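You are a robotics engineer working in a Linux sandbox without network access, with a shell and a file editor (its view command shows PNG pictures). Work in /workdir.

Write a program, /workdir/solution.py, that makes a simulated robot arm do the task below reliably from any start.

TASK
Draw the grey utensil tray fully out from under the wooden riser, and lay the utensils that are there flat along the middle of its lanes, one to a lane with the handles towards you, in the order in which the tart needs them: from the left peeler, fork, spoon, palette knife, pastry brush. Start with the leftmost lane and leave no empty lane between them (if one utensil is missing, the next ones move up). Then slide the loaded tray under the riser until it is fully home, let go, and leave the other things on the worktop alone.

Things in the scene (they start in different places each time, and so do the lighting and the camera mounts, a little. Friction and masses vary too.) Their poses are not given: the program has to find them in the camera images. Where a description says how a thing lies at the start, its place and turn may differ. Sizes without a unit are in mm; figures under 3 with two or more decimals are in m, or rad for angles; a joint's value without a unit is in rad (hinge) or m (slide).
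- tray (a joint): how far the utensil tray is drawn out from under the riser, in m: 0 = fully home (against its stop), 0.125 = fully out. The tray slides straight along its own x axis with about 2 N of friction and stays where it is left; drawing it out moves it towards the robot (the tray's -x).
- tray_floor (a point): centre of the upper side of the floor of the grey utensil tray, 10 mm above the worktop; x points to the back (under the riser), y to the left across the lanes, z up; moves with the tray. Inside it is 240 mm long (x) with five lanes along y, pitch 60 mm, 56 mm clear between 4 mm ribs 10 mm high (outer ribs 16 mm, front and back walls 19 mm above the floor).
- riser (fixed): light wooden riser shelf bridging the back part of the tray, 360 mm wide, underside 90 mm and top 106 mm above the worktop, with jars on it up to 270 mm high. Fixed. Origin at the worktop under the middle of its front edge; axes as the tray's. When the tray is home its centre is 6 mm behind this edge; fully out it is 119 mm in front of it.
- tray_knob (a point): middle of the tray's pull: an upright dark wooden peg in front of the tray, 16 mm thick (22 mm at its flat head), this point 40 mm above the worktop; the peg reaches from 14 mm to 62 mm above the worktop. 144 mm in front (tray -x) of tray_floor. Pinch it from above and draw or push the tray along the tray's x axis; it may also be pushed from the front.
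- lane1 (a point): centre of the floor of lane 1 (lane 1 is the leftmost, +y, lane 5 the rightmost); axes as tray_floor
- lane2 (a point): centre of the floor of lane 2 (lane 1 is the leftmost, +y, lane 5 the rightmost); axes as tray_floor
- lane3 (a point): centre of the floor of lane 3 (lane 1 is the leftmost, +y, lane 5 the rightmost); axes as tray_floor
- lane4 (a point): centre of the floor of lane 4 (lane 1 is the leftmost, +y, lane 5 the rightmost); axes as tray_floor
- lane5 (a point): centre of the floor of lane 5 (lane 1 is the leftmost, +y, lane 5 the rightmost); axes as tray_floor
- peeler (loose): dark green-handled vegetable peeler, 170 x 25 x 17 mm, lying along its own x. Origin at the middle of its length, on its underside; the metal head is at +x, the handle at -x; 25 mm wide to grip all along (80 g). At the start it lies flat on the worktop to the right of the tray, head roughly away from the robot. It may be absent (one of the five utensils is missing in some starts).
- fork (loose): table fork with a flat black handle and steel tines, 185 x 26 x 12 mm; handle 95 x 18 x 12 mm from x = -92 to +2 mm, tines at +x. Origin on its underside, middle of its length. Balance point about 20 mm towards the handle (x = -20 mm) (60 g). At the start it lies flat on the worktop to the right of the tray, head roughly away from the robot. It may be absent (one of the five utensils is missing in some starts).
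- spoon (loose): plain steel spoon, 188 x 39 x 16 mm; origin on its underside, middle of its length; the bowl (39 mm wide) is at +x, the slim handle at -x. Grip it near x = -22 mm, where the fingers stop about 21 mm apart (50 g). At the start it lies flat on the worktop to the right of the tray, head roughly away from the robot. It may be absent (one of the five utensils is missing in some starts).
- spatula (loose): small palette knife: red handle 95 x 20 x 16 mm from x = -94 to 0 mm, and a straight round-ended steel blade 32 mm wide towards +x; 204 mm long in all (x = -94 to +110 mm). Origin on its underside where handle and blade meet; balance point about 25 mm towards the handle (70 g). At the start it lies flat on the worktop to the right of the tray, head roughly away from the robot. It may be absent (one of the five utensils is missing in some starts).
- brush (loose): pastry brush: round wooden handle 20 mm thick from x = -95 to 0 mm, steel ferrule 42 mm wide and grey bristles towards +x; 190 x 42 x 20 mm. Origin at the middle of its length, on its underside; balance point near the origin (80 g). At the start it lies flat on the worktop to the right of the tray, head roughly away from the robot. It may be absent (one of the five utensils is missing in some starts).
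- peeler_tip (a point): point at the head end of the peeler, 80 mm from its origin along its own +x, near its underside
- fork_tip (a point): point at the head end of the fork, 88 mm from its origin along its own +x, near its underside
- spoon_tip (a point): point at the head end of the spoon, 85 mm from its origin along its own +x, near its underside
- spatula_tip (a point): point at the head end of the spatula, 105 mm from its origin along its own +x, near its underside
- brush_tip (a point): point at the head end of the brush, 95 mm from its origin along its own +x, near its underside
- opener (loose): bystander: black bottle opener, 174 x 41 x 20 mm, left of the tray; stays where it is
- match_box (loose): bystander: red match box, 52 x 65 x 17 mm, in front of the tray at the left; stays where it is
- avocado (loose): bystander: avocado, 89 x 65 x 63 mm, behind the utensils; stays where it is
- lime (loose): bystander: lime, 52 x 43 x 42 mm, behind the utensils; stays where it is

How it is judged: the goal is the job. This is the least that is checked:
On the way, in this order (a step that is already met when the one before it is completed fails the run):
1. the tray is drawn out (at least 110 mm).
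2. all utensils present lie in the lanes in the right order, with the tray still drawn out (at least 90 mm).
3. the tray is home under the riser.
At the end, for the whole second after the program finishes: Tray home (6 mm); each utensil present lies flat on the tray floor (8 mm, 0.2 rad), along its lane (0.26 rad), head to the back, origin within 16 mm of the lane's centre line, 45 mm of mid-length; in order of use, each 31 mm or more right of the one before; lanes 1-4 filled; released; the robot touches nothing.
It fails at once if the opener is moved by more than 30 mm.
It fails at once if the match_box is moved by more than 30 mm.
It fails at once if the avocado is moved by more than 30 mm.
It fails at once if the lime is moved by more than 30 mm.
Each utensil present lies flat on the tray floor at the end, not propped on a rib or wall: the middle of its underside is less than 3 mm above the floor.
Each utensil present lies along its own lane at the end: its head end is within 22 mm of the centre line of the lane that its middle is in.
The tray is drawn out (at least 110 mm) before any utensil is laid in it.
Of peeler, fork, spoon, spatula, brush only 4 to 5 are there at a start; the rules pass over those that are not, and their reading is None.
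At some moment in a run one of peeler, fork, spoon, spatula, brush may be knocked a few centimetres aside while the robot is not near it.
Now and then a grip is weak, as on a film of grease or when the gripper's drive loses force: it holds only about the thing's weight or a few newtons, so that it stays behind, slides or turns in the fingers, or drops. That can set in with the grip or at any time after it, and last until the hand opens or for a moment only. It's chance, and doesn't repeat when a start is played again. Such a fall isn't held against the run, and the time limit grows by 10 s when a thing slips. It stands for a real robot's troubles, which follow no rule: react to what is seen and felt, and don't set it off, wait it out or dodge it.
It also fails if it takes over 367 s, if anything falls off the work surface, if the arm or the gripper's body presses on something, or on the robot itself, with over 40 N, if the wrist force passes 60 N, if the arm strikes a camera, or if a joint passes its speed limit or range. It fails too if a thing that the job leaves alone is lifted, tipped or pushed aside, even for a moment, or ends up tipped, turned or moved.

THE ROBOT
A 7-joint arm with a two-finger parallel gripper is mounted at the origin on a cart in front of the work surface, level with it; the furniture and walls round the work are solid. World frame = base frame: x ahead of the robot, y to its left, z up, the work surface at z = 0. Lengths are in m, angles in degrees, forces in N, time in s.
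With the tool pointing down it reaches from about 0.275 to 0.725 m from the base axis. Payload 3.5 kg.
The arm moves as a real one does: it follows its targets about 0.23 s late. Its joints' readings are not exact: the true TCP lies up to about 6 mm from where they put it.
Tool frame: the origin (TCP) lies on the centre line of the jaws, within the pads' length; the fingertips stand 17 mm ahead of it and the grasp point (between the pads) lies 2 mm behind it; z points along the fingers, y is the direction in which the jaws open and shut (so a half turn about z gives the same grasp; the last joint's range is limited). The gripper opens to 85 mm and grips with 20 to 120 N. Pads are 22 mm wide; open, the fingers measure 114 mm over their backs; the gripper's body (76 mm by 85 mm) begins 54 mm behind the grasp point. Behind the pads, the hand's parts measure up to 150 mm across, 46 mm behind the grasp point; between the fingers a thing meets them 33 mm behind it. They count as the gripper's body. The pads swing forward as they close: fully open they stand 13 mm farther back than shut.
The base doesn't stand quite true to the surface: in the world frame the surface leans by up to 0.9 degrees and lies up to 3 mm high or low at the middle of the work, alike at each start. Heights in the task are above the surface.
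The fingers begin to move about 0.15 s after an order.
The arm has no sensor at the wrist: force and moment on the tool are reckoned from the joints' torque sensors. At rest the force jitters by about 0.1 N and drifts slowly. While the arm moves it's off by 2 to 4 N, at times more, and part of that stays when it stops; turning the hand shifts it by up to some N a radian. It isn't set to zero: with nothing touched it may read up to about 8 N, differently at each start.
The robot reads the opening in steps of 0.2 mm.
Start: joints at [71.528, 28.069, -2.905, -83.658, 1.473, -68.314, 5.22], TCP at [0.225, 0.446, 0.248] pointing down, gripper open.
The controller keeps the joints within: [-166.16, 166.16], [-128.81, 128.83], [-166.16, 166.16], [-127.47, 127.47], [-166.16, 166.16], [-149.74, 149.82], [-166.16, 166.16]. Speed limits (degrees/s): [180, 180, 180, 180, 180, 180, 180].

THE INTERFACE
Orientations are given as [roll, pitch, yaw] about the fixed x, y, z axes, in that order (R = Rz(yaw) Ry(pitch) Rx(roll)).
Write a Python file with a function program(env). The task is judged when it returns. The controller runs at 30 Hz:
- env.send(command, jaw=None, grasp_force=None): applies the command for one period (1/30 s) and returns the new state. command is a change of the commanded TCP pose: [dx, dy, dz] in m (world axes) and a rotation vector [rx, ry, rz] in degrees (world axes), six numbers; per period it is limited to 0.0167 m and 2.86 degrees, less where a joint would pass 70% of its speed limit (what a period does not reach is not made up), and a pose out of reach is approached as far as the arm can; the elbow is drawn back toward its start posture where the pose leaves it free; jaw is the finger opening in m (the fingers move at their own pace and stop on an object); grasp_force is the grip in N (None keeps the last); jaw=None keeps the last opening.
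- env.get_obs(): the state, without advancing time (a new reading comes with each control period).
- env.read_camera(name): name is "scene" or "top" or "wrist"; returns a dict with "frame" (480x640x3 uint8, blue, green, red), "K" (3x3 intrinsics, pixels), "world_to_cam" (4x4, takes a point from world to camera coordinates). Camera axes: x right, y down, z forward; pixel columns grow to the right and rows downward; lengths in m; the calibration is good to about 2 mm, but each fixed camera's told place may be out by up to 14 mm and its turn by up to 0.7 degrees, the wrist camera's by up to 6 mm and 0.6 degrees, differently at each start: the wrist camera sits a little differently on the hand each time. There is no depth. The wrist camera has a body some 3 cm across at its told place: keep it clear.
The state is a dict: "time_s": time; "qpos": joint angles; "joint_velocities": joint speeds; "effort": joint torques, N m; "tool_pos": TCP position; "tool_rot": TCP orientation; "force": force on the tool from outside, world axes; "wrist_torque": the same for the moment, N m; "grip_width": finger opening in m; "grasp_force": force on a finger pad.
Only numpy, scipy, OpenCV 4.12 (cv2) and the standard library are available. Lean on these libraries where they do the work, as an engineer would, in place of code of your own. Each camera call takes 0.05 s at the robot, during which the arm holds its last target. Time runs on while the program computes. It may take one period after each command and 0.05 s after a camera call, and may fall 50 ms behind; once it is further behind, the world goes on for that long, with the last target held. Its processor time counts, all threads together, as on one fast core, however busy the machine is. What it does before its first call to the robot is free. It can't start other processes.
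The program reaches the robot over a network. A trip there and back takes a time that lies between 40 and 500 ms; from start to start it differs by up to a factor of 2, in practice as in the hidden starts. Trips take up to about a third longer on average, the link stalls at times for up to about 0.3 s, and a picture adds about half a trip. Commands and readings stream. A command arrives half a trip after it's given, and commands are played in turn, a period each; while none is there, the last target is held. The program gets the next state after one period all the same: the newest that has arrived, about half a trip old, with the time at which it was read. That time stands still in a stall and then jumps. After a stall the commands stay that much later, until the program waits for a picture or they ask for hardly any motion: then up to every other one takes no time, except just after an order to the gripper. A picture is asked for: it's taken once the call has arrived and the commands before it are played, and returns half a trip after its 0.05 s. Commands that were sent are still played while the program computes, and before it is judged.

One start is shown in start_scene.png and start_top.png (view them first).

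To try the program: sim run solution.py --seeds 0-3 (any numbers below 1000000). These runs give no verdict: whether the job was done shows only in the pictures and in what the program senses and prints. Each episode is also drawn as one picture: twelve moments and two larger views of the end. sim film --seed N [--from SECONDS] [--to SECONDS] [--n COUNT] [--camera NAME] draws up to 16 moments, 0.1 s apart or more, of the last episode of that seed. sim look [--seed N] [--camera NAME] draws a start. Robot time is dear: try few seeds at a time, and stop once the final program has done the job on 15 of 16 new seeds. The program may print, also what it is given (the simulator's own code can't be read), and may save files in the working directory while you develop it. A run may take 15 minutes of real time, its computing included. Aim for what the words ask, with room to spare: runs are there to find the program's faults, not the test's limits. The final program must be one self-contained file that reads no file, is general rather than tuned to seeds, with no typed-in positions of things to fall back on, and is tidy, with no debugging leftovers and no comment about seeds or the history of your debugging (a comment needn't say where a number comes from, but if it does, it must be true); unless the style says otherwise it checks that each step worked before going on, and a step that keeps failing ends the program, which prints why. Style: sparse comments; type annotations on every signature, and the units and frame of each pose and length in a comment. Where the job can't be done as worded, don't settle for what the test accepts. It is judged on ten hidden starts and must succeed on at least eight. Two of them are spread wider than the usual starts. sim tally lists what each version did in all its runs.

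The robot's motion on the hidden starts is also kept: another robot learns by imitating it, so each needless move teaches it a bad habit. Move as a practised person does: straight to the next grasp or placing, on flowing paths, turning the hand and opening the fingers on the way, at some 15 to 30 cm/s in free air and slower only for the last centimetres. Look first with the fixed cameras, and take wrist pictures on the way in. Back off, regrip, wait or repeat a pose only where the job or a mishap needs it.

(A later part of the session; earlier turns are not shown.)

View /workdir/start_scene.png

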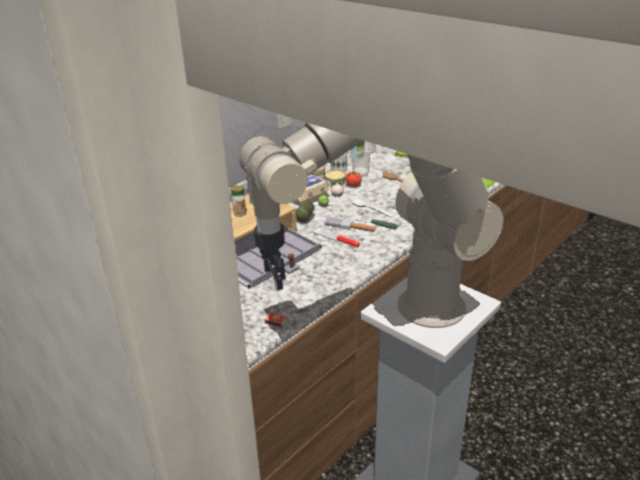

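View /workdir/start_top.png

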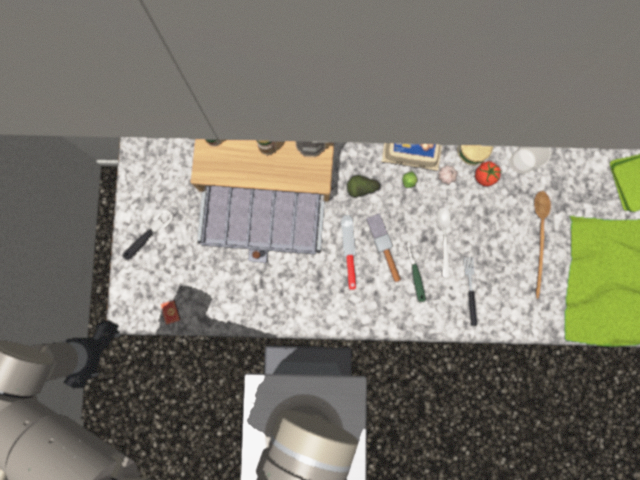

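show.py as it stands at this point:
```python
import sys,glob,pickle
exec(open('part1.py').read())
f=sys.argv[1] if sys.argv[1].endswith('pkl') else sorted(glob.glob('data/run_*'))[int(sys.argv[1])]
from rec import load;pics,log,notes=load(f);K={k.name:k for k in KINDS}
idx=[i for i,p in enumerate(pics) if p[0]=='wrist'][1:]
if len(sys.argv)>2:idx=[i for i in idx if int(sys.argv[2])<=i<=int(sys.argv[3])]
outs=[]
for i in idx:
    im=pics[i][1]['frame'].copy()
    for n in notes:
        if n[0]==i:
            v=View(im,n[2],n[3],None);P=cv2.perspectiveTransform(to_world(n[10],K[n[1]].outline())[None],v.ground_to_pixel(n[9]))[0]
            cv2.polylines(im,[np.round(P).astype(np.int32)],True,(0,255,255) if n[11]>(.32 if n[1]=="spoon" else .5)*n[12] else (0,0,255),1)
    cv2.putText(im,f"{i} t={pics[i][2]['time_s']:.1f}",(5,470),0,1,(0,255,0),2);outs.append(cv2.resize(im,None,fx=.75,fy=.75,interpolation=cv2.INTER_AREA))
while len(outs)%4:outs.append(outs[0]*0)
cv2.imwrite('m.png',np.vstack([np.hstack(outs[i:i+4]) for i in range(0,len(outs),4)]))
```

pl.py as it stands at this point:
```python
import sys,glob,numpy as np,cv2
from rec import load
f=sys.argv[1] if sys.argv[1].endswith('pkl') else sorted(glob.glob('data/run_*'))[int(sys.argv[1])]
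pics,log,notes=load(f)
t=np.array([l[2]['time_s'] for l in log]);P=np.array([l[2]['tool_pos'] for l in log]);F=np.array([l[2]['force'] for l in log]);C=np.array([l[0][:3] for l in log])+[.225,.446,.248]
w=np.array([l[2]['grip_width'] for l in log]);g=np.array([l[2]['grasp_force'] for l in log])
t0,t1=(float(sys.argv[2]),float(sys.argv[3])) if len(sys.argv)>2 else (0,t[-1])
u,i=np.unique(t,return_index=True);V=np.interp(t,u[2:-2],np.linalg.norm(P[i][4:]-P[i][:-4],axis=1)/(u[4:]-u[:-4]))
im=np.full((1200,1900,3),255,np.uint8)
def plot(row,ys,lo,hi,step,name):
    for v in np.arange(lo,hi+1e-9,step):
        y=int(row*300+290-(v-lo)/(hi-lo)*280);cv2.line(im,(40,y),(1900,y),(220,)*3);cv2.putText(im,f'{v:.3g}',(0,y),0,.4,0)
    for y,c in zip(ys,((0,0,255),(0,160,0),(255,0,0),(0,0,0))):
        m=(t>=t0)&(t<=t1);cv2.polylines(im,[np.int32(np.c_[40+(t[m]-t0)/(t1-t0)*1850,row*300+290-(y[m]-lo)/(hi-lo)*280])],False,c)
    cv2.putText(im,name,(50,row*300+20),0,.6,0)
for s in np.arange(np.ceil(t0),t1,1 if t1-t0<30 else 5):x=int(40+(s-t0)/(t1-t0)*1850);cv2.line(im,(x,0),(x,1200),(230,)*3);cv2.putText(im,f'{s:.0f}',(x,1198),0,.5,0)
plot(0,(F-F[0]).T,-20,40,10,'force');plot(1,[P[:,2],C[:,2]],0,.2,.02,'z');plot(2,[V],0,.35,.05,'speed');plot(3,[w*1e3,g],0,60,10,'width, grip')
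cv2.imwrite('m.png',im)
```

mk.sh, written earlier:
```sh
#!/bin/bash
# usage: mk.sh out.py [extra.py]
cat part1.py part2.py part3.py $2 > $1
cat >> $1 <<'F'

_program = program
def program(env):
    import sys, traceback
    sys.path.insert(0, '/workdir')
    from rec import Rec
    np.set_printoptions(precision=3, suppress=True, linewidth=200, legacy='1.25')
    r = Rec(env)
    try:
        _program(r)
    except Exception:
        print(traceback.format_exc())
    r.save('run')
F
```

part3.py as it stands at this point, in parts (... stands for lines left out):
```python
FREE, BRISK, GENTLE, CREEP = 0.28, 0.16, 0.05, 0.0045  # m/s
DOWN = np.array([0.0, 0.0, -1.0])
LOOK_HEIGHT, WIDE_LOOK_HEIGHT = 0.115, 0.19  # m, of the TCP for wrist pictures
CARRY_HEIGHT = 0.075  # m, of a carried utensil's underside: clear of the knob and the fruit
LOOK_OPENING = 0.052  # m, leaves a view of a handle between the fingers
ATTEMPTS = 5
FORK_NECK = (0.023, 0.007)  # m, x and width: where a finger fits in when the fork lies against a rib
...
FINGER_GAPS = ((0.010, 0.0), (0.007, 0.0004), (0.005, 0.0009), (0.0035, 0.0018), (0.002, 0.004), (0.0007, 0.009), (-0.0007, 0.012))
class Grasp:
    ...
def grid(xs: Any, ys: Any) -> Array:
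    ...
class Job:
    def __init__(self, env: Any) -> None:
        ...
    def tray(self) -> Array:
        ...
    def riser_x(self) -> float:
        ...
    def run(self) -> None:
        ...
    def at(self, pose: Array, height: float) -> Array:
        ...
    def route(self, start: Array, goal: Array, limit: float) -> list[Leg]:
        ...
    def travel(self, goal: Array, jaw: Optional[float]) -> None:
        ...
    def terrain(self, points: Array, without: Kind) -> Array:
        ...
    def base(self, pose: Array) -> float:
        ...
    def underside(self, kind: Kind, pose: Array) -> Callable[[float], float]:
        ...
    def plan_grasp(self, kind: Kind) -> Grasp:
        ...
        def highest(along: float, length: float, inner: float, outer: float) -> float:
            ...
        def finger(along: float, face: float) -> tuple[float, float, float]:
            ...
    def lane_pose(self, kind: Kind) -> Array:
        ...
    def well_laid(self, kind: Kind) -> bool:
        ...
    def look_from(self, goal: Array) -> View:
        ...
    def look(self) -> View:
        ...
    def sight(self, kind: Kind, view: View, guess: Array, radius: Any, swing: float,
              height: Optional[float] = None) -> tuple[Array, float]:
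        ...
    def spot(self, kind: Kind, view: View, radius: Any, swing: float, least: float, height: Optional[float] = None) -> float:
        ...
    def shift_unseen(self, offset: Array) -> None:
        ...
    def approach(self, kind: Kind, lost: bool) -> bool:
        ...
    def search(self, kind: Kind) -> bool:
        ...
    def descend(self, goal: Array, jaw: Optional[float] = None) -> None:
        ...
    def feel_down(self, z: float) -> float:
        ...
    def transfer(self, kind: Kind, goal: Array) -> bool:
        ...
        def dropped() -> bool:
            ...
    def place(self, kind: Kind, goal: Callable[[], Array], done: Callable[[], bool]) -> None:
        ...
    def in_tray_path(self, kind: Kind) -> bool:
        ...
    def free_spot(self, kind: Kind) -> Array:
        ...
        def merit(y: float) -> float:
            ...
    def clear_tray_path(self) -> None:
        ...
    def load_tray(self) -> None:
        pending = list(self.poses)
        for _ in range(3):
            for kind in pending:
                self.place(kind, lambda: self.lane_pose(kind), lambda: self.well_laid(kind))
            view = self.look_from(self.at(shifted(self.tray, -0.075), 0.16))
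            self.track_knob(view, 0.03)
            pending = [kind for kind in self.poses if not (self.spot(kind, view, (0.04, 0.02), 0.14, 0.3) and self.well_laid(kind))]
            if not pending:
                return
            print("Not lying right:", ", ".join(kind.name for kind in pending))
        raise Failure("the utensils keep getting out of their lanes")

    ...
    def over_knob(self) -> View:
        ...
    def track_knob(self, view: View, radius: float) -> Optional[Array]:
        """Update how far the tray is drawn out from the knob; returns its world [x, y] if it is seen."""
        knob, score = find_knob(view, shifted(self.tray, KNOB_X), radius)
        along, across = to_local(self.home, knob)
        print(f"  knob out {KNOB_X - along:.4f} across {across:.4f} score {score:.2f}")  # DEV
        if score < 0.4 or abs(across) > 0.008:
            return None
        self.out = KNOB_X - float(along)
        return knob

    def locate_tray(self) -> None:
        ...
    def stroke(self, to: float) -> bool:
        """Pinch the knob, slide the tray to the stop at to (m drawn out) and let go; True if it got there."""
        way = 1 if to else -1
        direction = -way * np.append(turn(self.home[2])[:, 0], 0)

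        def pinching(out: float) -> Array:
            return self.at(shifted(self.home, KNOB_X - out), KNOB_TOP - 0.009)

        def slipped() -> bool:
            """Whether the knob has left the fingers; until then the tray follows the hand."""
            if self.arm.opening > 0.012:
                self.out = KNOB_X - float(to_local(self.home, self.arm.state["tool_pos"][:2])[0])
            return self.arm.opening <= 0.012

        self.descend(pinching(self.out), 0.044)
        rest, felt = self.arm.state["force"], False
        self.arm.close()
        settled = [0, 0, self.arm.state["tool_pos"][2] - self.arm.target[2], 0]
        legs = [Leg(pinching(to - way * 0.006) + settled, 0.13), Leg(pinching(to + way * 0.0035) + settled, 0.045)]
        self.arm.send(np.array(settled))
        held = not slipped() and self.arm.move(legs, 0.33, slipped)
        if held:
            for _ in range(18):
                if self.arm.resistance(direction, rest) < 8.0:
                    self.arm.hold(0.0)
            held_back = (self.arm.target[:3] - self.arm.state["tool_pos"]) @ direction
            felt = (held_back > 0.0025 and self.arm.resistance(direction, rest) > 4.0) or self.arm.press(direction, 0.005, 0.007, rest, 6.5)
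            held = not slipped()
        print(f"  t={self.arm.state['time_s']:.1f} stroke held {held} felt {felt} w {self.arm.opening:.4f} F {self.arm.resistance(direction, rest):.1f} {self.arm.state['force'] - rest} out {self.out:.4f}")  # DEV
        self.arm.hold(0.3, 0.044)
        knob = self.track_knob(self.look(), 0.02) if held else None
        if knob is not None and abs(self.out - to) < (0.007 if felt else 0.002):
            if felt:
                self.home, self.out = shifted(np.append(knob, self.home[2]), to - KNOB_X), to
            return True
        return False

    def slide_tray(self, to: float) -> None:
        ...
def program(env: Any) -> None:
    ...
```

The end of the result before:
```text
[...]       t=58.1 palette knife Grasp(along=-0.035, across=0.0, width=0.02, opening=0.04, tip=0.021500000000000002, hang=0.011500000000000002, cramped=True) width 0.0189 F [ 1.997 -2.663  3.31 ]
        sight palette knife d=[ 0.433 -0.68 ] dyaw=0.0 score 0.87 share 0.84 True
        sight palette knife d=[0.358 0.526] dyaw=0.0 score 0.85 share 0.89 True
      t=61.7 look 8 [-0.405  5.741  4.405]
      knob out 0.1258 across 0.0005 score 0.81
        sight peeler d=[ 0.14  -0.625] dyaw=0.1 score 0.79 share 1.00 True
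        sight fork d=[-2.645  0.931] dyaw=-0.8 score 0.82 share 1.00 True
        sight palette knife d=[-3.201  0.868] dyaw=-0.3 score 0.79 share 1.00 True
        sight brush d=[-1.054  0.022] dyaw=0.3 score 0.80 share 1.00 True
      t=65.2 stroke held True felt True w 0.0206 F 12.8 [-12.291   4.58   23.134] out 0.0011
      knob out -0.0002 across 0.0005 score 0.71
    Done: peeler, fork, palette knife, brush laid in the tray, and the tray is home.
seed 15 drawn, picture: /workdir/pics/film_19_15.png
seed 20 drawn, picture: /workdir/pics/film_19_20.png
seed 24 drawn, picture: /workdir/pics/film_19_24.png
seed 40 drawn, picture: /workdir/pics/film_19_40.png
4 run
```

```bash
cd /workdir && python3 show.py data/run_1799226674.355.pkl 19 27 && cp m.png m1.png && python3 pl.py data/run_1799226675.496.pkl 60 68
```

View /workdir/m1.png

View /workdir/m.png

View /workdir/pics/film_19_24.png

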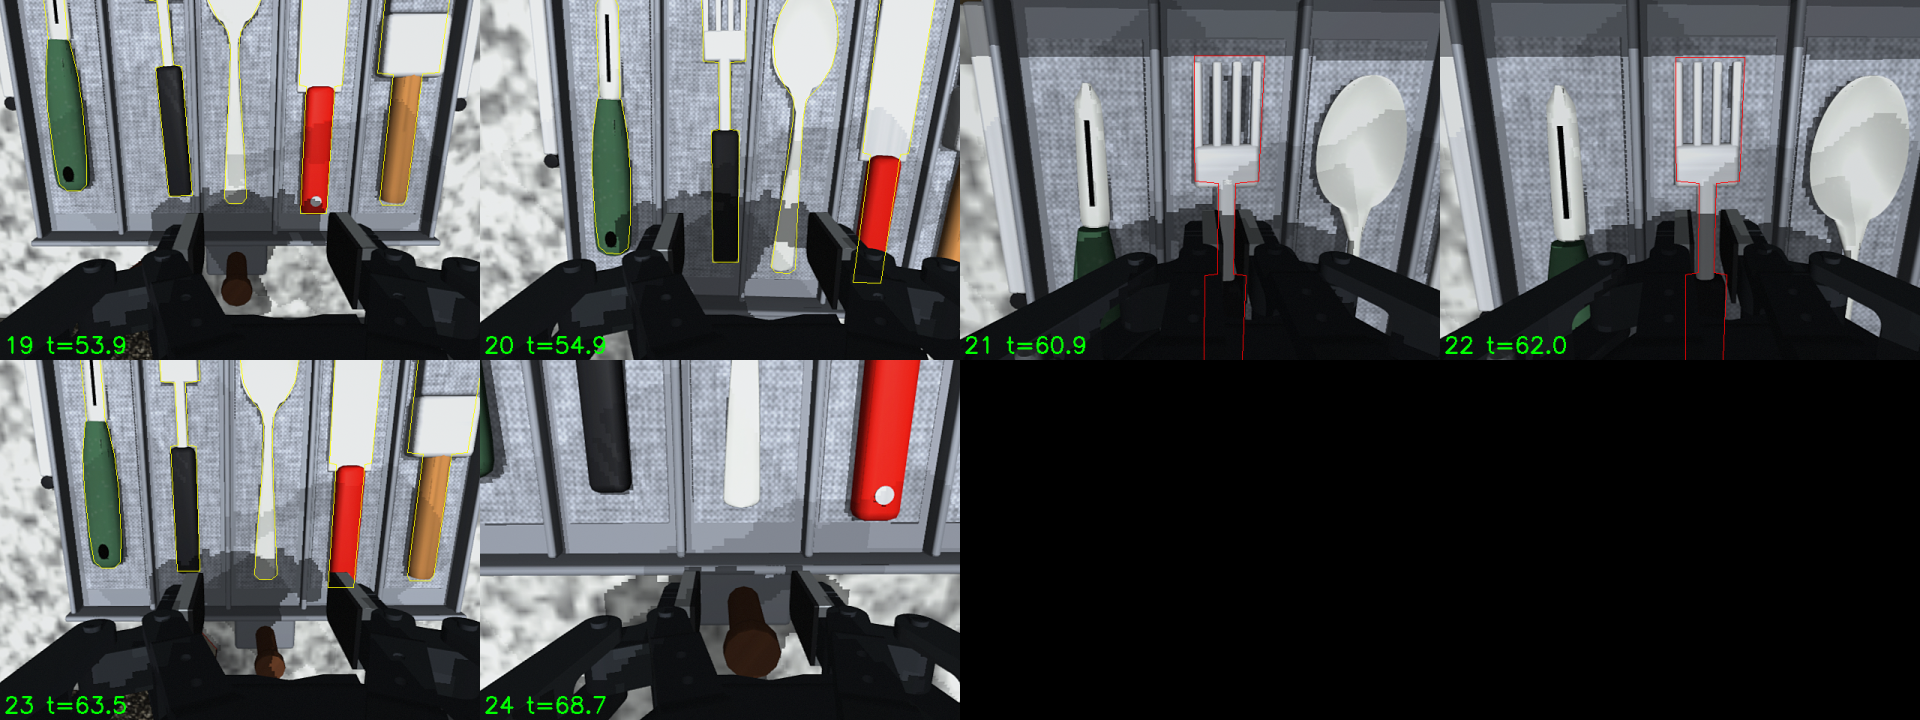

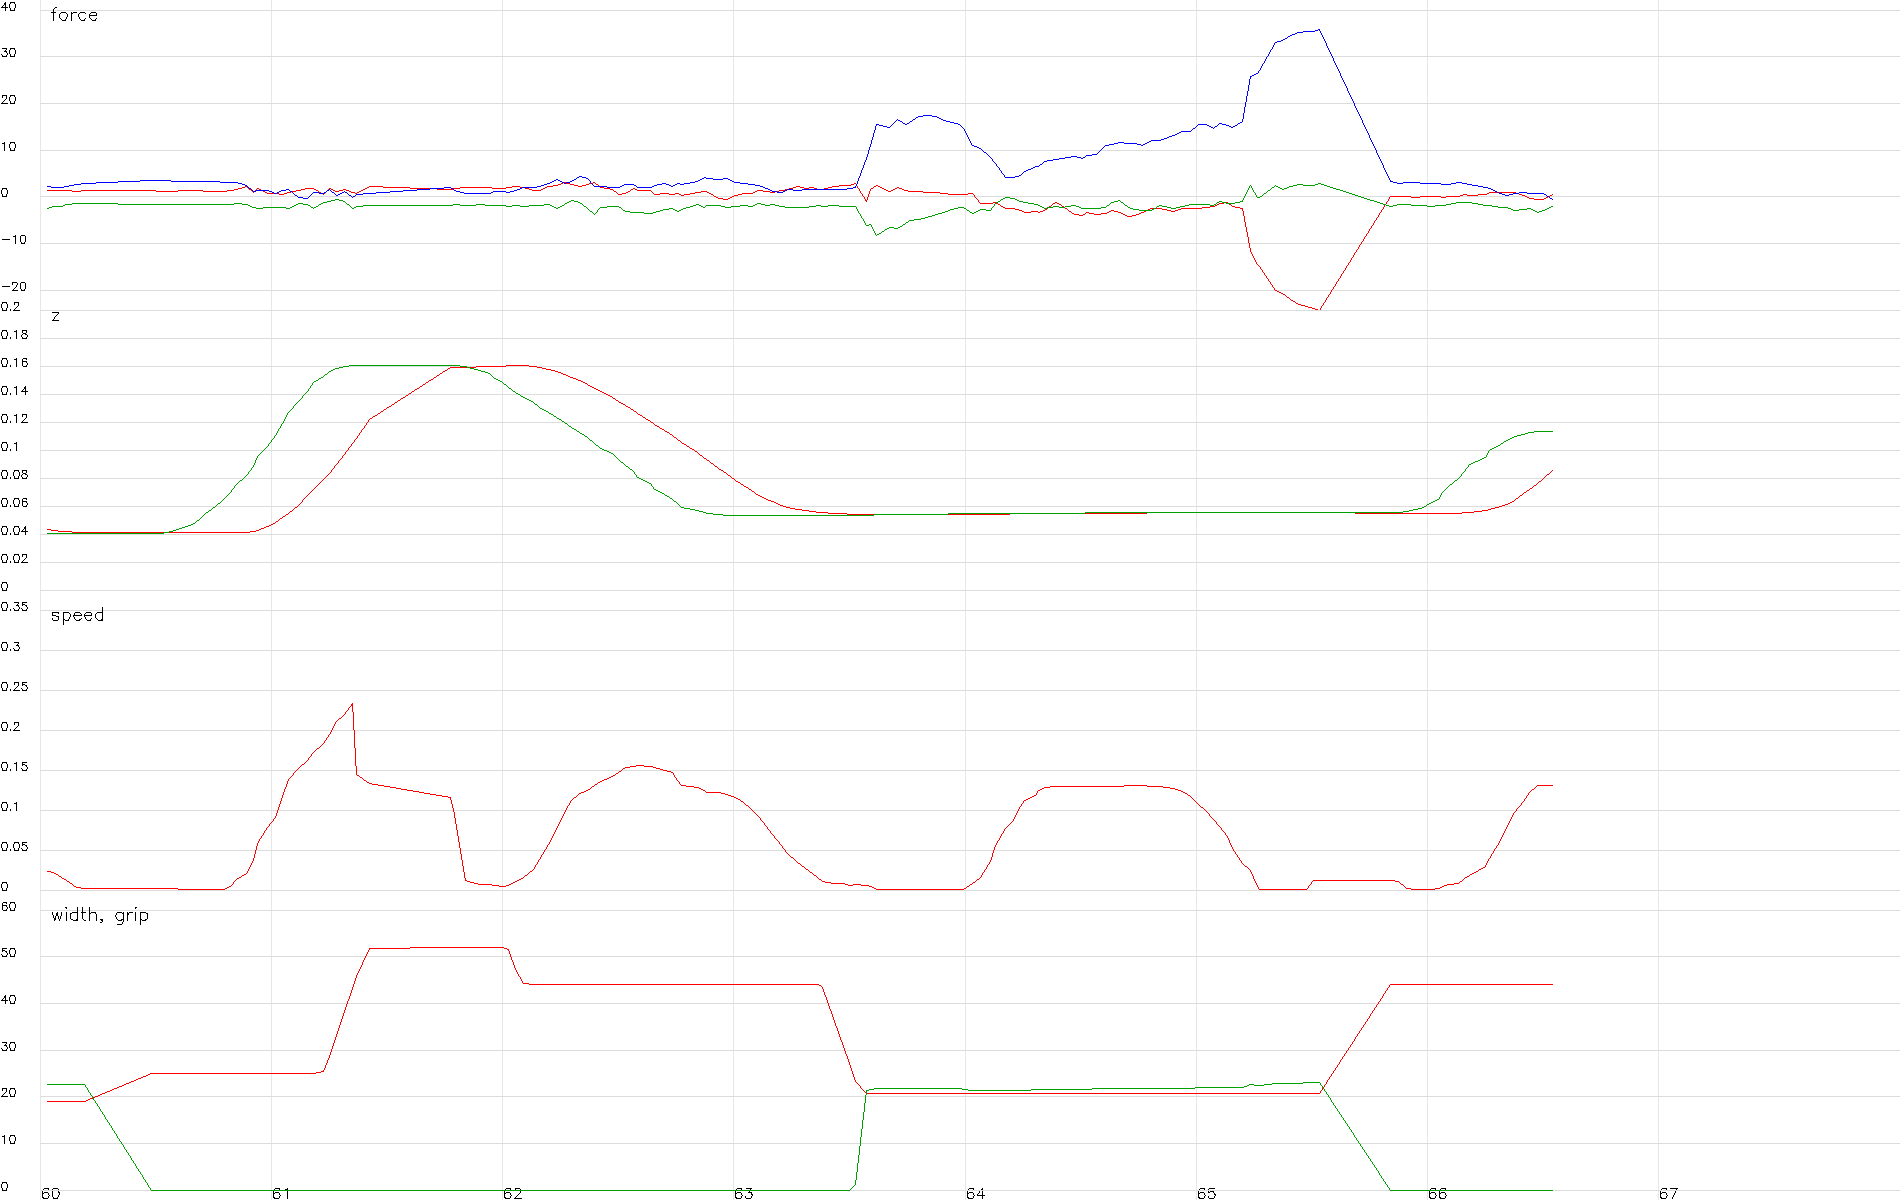

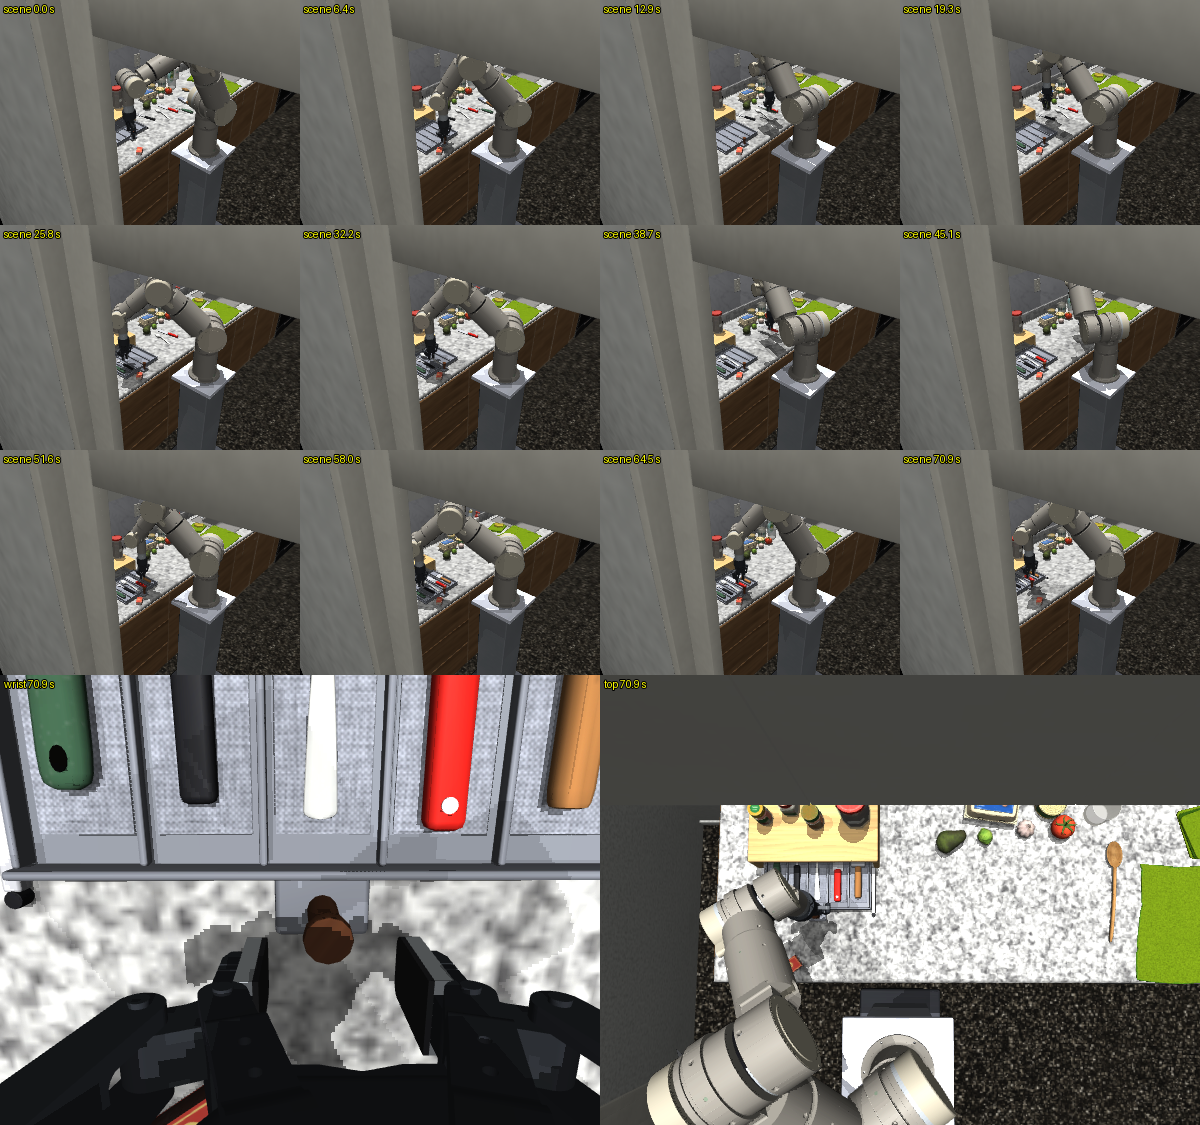

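```bash
cd /workdir && python3 - <<'E'
s=open('part3.py').read()
s=s.replace("shifted(self.tray, -0.075), 0.16))","shifted(self.tray, -0.098), 0.17))")
s=s.replace("self.out = KNOB_X - float(along)\n","self.out = min(KNOB_X - float(along), TRAVEL)\n")
s=s.replace("pinching(to + way * 0.0035)","pinching(to + way * 0.0025)")
s=s.replace("(held_back > 0.0025 and self.arm.resistance(direction, rest) > 4.0) or self.arm.press(direction, 0.005, 0.007, rest, 6.5)","(held_back > 0.0018 and self.arm.resistance(direction, rest) > 4.0) or self.arm.press(direction, 0.006, CREEP, rest, 6.5)")
open('part3.py','w').write(s)
E
cat > drop.py <<'E'

_plain = program
class Dropper:
    def __init__(s, env):
        s.env=env; s.rng=np.random.default_rng(); s.t=None; s.seen=set(); s.pics=env.pics; s.notes=env.notes; s.shut=False
    def get_obs(s): return s.env.get_obs()
    def read_camera(s,n): return s.env.read_camera(n)
    def send(s,c,jaw=None,grasp_force=None):
        o=s.env.get_obs(); w=o['grip_width']
        if jaw is not None: s.shut=jaw==0; s.t=None
        key=int(np.argmin(abs(w-np.array([.0244,.0173,.0259,.0193,.0181,.0206]))))
        if s.shut and s.t is None and o['grasp_force']>15 and key not in s.seen and key<5:
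            s.seen.add(key); s.t=int(s.rng.uniform(.7,2.6)*30); s.w=w
        if s.t is not None:
            s.t-=1
            if s.t==0: jaw=s.w+.003; print('   INJECT drop at',round(o['time_s'],1),o['tool_pos'])
            if s.t==-7: jaw=0.0; s.t=None
        return s.env.send(c,jaw=jaw,grasp_force=grasp_force)
def program(env): _plain(Dropper(env))
E
./mk.sh dev2.py drop.py && sim run dev2.py --seeds 100-102
```

```text
seed 100: ran (74.28 s, 1.68 s of it while the program computed)
  peaks (forces smoothed over 0.04 s; joint_speed as a share of its limit): {'wrist_N': 24.55, 'joint_speed': 0.3}
  printed:
    file data/run_1799226980.212.pkl
    tray [ 0.679  0.152 -0.108] 0.029 palet [ 0.559 -0.099  0.216] 0.71 peele [ 0.404 -0.407  0.091] 0.58 brush [ 0.78  -0.532 -0.002] 0.07 fork [ 0.373 -0.234  0.051] 0.76 spoon [ 0.486 -0.314  0.186] 0.86
      t=3.7 look 2 [4.097 0.802 1.316]
      knob [12.729 20.053] 0.77 [-6.805 -6.205]
      t=6.9 stroke held True felt True w 0.0206 F 8.0 [  8.569   4.045 -13.67 ] out 0.1244
      knob out 0.1260 across 0.0016 score 0.73
      t=10.6 look 4 [4.148 0.738 1.211]
        sight peeler d=[-7.014 -5.005] dyaw=-0.4 score 0.71 share 1.00 True
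      t=12.2 peeler Grasp(along=-0.02, across=0.0, width=0.025, opening=0.045000000000000005, tip=0.0055, hang=0.0055, cramped=False) width 0.0244 F [ 1.631 -5.78  -2.327]
       INJECT drop at 13.4 [ 0.397 -0.378  0.092]
    The peeler did not arrive as it should; looking for it again.
      t=16.1 look 6 [4.165 0.732 1.166]
        sight peeler d=[-11.687 -29.511] dyaw=6.4 score 0.73 share 0.74 True
        sight spoon d=[-4.525 -0.424] dyaw=-1.1 score 0.55 share 0.90 True
      t=22.0 peeler Grasp(along=-0.03, across=-0.0015, width=0.025, opening=0.042, tip=0.0055, hang=0.0055, cramped=True) width 0.0244 F [ 2.839 -3.644 -2.75 ]
    The peeler did not arrive as it should; looking for it again.
      t=24.2 look 8 [4.175 0.717 1.144]
        sight peeler d=[-0.972 -1.748] dyaw=-0.2 score 0.72 share 1.00 True
        sight fork d=[-18.631  21.28 ] dyaw=-7.4 score -0.02 share 0.00 False
        sight fork d=[-84.014  18.804] dyaw=-15.3 score 0.00 share 0.00 False
        sight spoon d=[2.522 0.028] dyaw=0.4 score 0.52 share 0.77 True
      t=26.0 peeler Grasp(along=-0.03, across=-0.0025, width=0.025, opening=0.04, tip=0.0055, hang=0.0055, cramped=False) width 0.0244 F [ 2.145 -2.308  7.585]
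        sight peeler d=[ 1.549 -0.427] dyaw=0.0 score 0.78 share 0.89 True
        sight peeler d=[ 2.403 -0.041] dyaw=0.0 score 0.78 share 0.94 True
      t=34.1 look 8 [4.175 0.717 1.144]
        sight fork d=[1.501 0.423] dyaw=-0.1 score 0.79 share 1.00 True
      t=35.8 fork Grasp(along=-0.02, across=0.0, width=0.018, opening=0.038, tip=0.003, hang=0.003, cramped=False) width 0.0173 F [ 1.933 -3.351 -2.554]
       INJECT drop at 38.1 [0.482 0.072 0.099]
    The fork did not arrive as it should; looking for it again.
      t=40.2 look 8 [4.175 0.717 1.144]
        sight fork d=[ -5.439 -59.632] dyaw=-2.5 score 0.52 share 0.40 True
      t=41.3 look 8 [4.175 0.717 1.144]
        sight fork d=[-0.899 -0.998] dyaw=-1.0 score 0.77 share 1.00 True
      t=46.3 fork Grasp(along=0.023, across=0.0032500000000000003, width=0.007, opening=0.0205, tip=0.013000000000000001, hang=0.003000000000000001, cramped=True) width 0.0068 F [ 0.907 -4.95   1.328]
        sight fork d=[ 1.262 -0.036] dyaw=0.0 score 0.43 share 0.86 True
        sight fork d=[0.862 0.128] dyaw=0.0 score 0.46 share 1.00 True
      t=52.5 look 8 [4.175 0.717 1.144]
        sight spoon d=[6.258 2.226] dyaw=2.2 score 0.43 share 1.00 True
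      t=54.2 spoon Grasp(along=-0.022, across=0.0, width=0.025, opening=0.045000000000000005, tip=0.003, hang=0.003, cramped=False) width 0.0261 F [ 1.826 -5.079  8.355]
       INJECT drop at 56.5 [0.52  0.009 0.099]
    The spoon did not arrive as it should; looking for it again.
       INJECT drop at 57.7 [0.545 0.189 0.049]
      t=58.5 look 8 [4.175 0.717 1.144]
        sight spoon d=[-0.664 13.2  ] dyaw=-7.6 score 0.57 share 1.00 True
        sight peeler d=[-0.962  1.457] dyaw=0.0 score 0.75 share 1.00 True
        sight fork d=[0.326 0.173] dyaw=1.5 score 0.50 share 0.70 True
      t=60.5 look 8 [4.175 0.717 1.144]
        sight palette knife d=[34.291  6.892] dyaw=1.5 score 0.67 share 1.00 False
        sight palette knife d=[36.81   6.486] dyaw=1.0 score 0.71 share 1.00 True
      t=62.1 palette knife Grasp(along=-0.025, across=0.0, width=0.02, opening=0.04, tip=0.004, hang=0.004, cramped=False) width 0.0193 F [ 3.169 -4.735 -1.064]
        sight palette knife d=[ 0.624 -0.662] dyaw=0.0 score 0.81 share 0.65 True
        sight palette knife d=[ 0.667 -0.321] dyaw=0.0 score 0.81 share 0.74 True
      t=67.6 look 8 [4.175 0.717 1.144]
      knob out 0.1254 across 0.0008 score 0.75
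        sight peeler d=[0.117 1.58 ] dyaw=0.7 score 0.81 share 1.00 True
        sight fork d=[-1.811  1.209] dyaw=-1.0 score 0.83 share 1.00 True
        sight spoon d=[0.167 1.766] dyaw=-0.5 score 0.83 share 0.71 True
        sight palette knife d=[-2.269  1.487] dyaw=0.0 score 0.79 share 1.00 True
      t=71.4 stroke held True felt True w 0.0206 F 8.2 [-8.389 -0.815 17.72 ] out -0.0005
      knob out -0.0001 across 0.0000 score 0.71
    Done: peeler, fork, spoon, palette knife laid in the tray, and the tray is home.
seed 101: ran (22.97 s, 1.82 s of it while the program computed)
  peaks (forces smoothed over 0.04 s; joint_speed as a share of its limit): {'wrist_N': 49.73, 'joint_speed': 0.26}
  printed:
    file data/run_1799226980.225.pkl
    tray [0.604 0.153 0.025] 0.009 palet [ 0.423 -0.203  0.   ] 0.69 peele [ 0.424 -0.109  0.21 ] 0.59 brush [ 0.47  -0.281 -0.135] 0.61 fork [ 0.449 -0.459 -0.001] 0.76 spoon [ 0.413 -0.355 -0.055] 1.01
      t=3.5 look 2 [2.739 0.116 3.103]
      knob [5.891 5.091] 0.78 [1.029 1.429]
      t=7.0 stroke held True felt True w 0.0206 F 8.2 [  8.303  -5.606 -10.182] out 0.1247
      knob out 0.1246 across -0.0000 score 0.72
      t=9.6 look 4 [2.735 0.137 3.13 ]
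        sight peeler d=[-5.912 -3.693] dyaw=0.0 score 0.80 share 1.00 True
        sight palette knife d=[2.856 1.276] dyaw=4.0 score 0.73 share 0.56 True
      t=11.1 peeler Grasp(along=-0.02, across=0.0, width=0.025, opening=0.045000000000000005, tip=0.0055, hang=0.0055, cramped=False) width 0.0244 F [ 8.69  -6.452 11.64 ]
       INJECT drop at 13.3 [0.451 0.182 0.1  ]
    The peeler did not arrive as it should; looking for it again.
      t=15.2 look 4 [2.735 0.137 3.13 ]
        sight peeler d=[ 1.924 -3.959] dyaw=-1.1 score 0.43 share 1.00 False
      t=16.4 look 6 [2.758 0.14  3.071]
        sight peeler d=[ 23.117 113.962] dyaw=-2.8 score 0.51 share 1.00 True
      t=17.7 look 8 [2.77  0.143 3.04 ]
        sight peeler d=[-1.685 -1.021] dyaw=0.4 score 0.41 share 1.00 False
      t=18.9 look 8 [2.77  0.143 3.04 ]
        sight peeler d=[ 17.334 115.278] dyaw=0.0 score 0.51 share 1.00 True
      t=20.2 look 8 [2.77  0.143 3.04 ]
        sight peeler d=[-1.03  -1.498] dyaw=0.5 score 0.40 share 1.00 False
      t=21.4 look 8 [2.77  0.143 3.04 ]
        sight peeler d=[ 17.425 115.026] dyaw=0.0 score 0.51 share 1.00 True
    Stopped: the peeler is nowhere to be seen.
seed 102: stopped at 28.25 s: the force at the wrist passed 60 N (28.25 s, 1.53 s of it while the program computed)
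  peaks (forces smoothed over 0.04 s; joint_speed as a share of its limit): {'wrist_N': 61.65, 'joint_speed': 0.28}
  printed:
    file data/run_1799226980.221.pkl
    tray [ 0.597  0.126 -0.046] 0.0208 palet [ 0.538 -0.323  0.194] 0.74 peele [ 0.494 -0.396  0.231] 0.61 brush [ 0.665 -0.648 -0.313] 0.23 fork [ 0.507 -0.184  0.12 ] 0.73 spoon [ 0.43  -0.258  0.187] 0.65
      t=3.8 look 2 [-2.321  1.273 -3.988]
      knob [-8.589 -7.225] 0.73 [-3.018 -2.618]
      t=7.3 stroke held True felt True w 0.0206 F 8.1 [ 7.727 -6.806 -8.349] out 0.1250
      knob out 0.1247 across -0.0001 score 0.71
      t=10.9 look 4 [-2.289  1.276 -4.07 ]
        sight peeler d=[-8.422 -4.057] dyaw=-0.6 score 0.80 share 1.00 True
        sight palette knife d=[ 1.126 -0.494] dyaw=-0.7 score 0.81 share 1.00 True
      t=12.6 peeler Grasp(along=-0.02, across=0.0, width=0.025, opening=0.045000000000000005, tip=0.0055, hang=0.0055, cramped=False) width 0.0244 F [ 3.867 -2.739 -0.894]
       INJECT drop at 13.4 [ 0.457 -0.412  0.036]
    The peeler did not arrive as it should; looking for it again.
      t=16.1 look 6 [-2.338  1.291 -4.024]
        sight peeler d=[ -2.388 -49.707] dyaw=-6.1 score 0.78 share 0.63 True
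      t=17.1 look 8 [-2.312  1.29  -4.068]
        sight peeler d=[-2.349 -0.009] dyaw=2.2 score 0.79 share 1.00 True
        sight spoon d=[-0.312  1.936] dyaw=-1.9 score 0.56 share 0.46 True
        sight spoon d=[-0.187  1.946] dyaw=-1.9 score 0.55 share 0.46 True
        sight palette knife d=[ 0.942 -0.06 ] dyaw=-2.7 score 0.80 share 1.00 True
      t=18.9 peeler Grasp(along=-0.06, across=0.0, width=0.025, opening=0.045000000000000005, tip=0.0055, hang=0.0055, cramped=False) width 0.0244 F [ 5.385 -1.556  6.386]
        sight peeler d=[-1.35  -0.191] dyaw=0.0 score 0.81 share 0.98 True
        sight peeler d=[-1.237  0.054] dyaw=0.0 score 0.79 share 1.00 True
      t=26.8 look 8 [-2.312  1.29  -4.068]
        sight fork d=[3.353 0.174] dyaw=-0.1 score 0.83 share 1.00 True
      t=28.1 fork Grasp(along=-0.02, across=0.0, width=0.018, opening=0.038, tip=0.003, hang=0.003, cramped=False) width 0.0380 F [-1.642  8.491 41.008]
seed 100 drawn, picture: /workdir/pics/film_22_100.png
seed 101 drawn, picture: /workdir/pics/film_22_101.png
seed 102 drawn, picture: /workdir/pics/film_22_102.png
3 run
```

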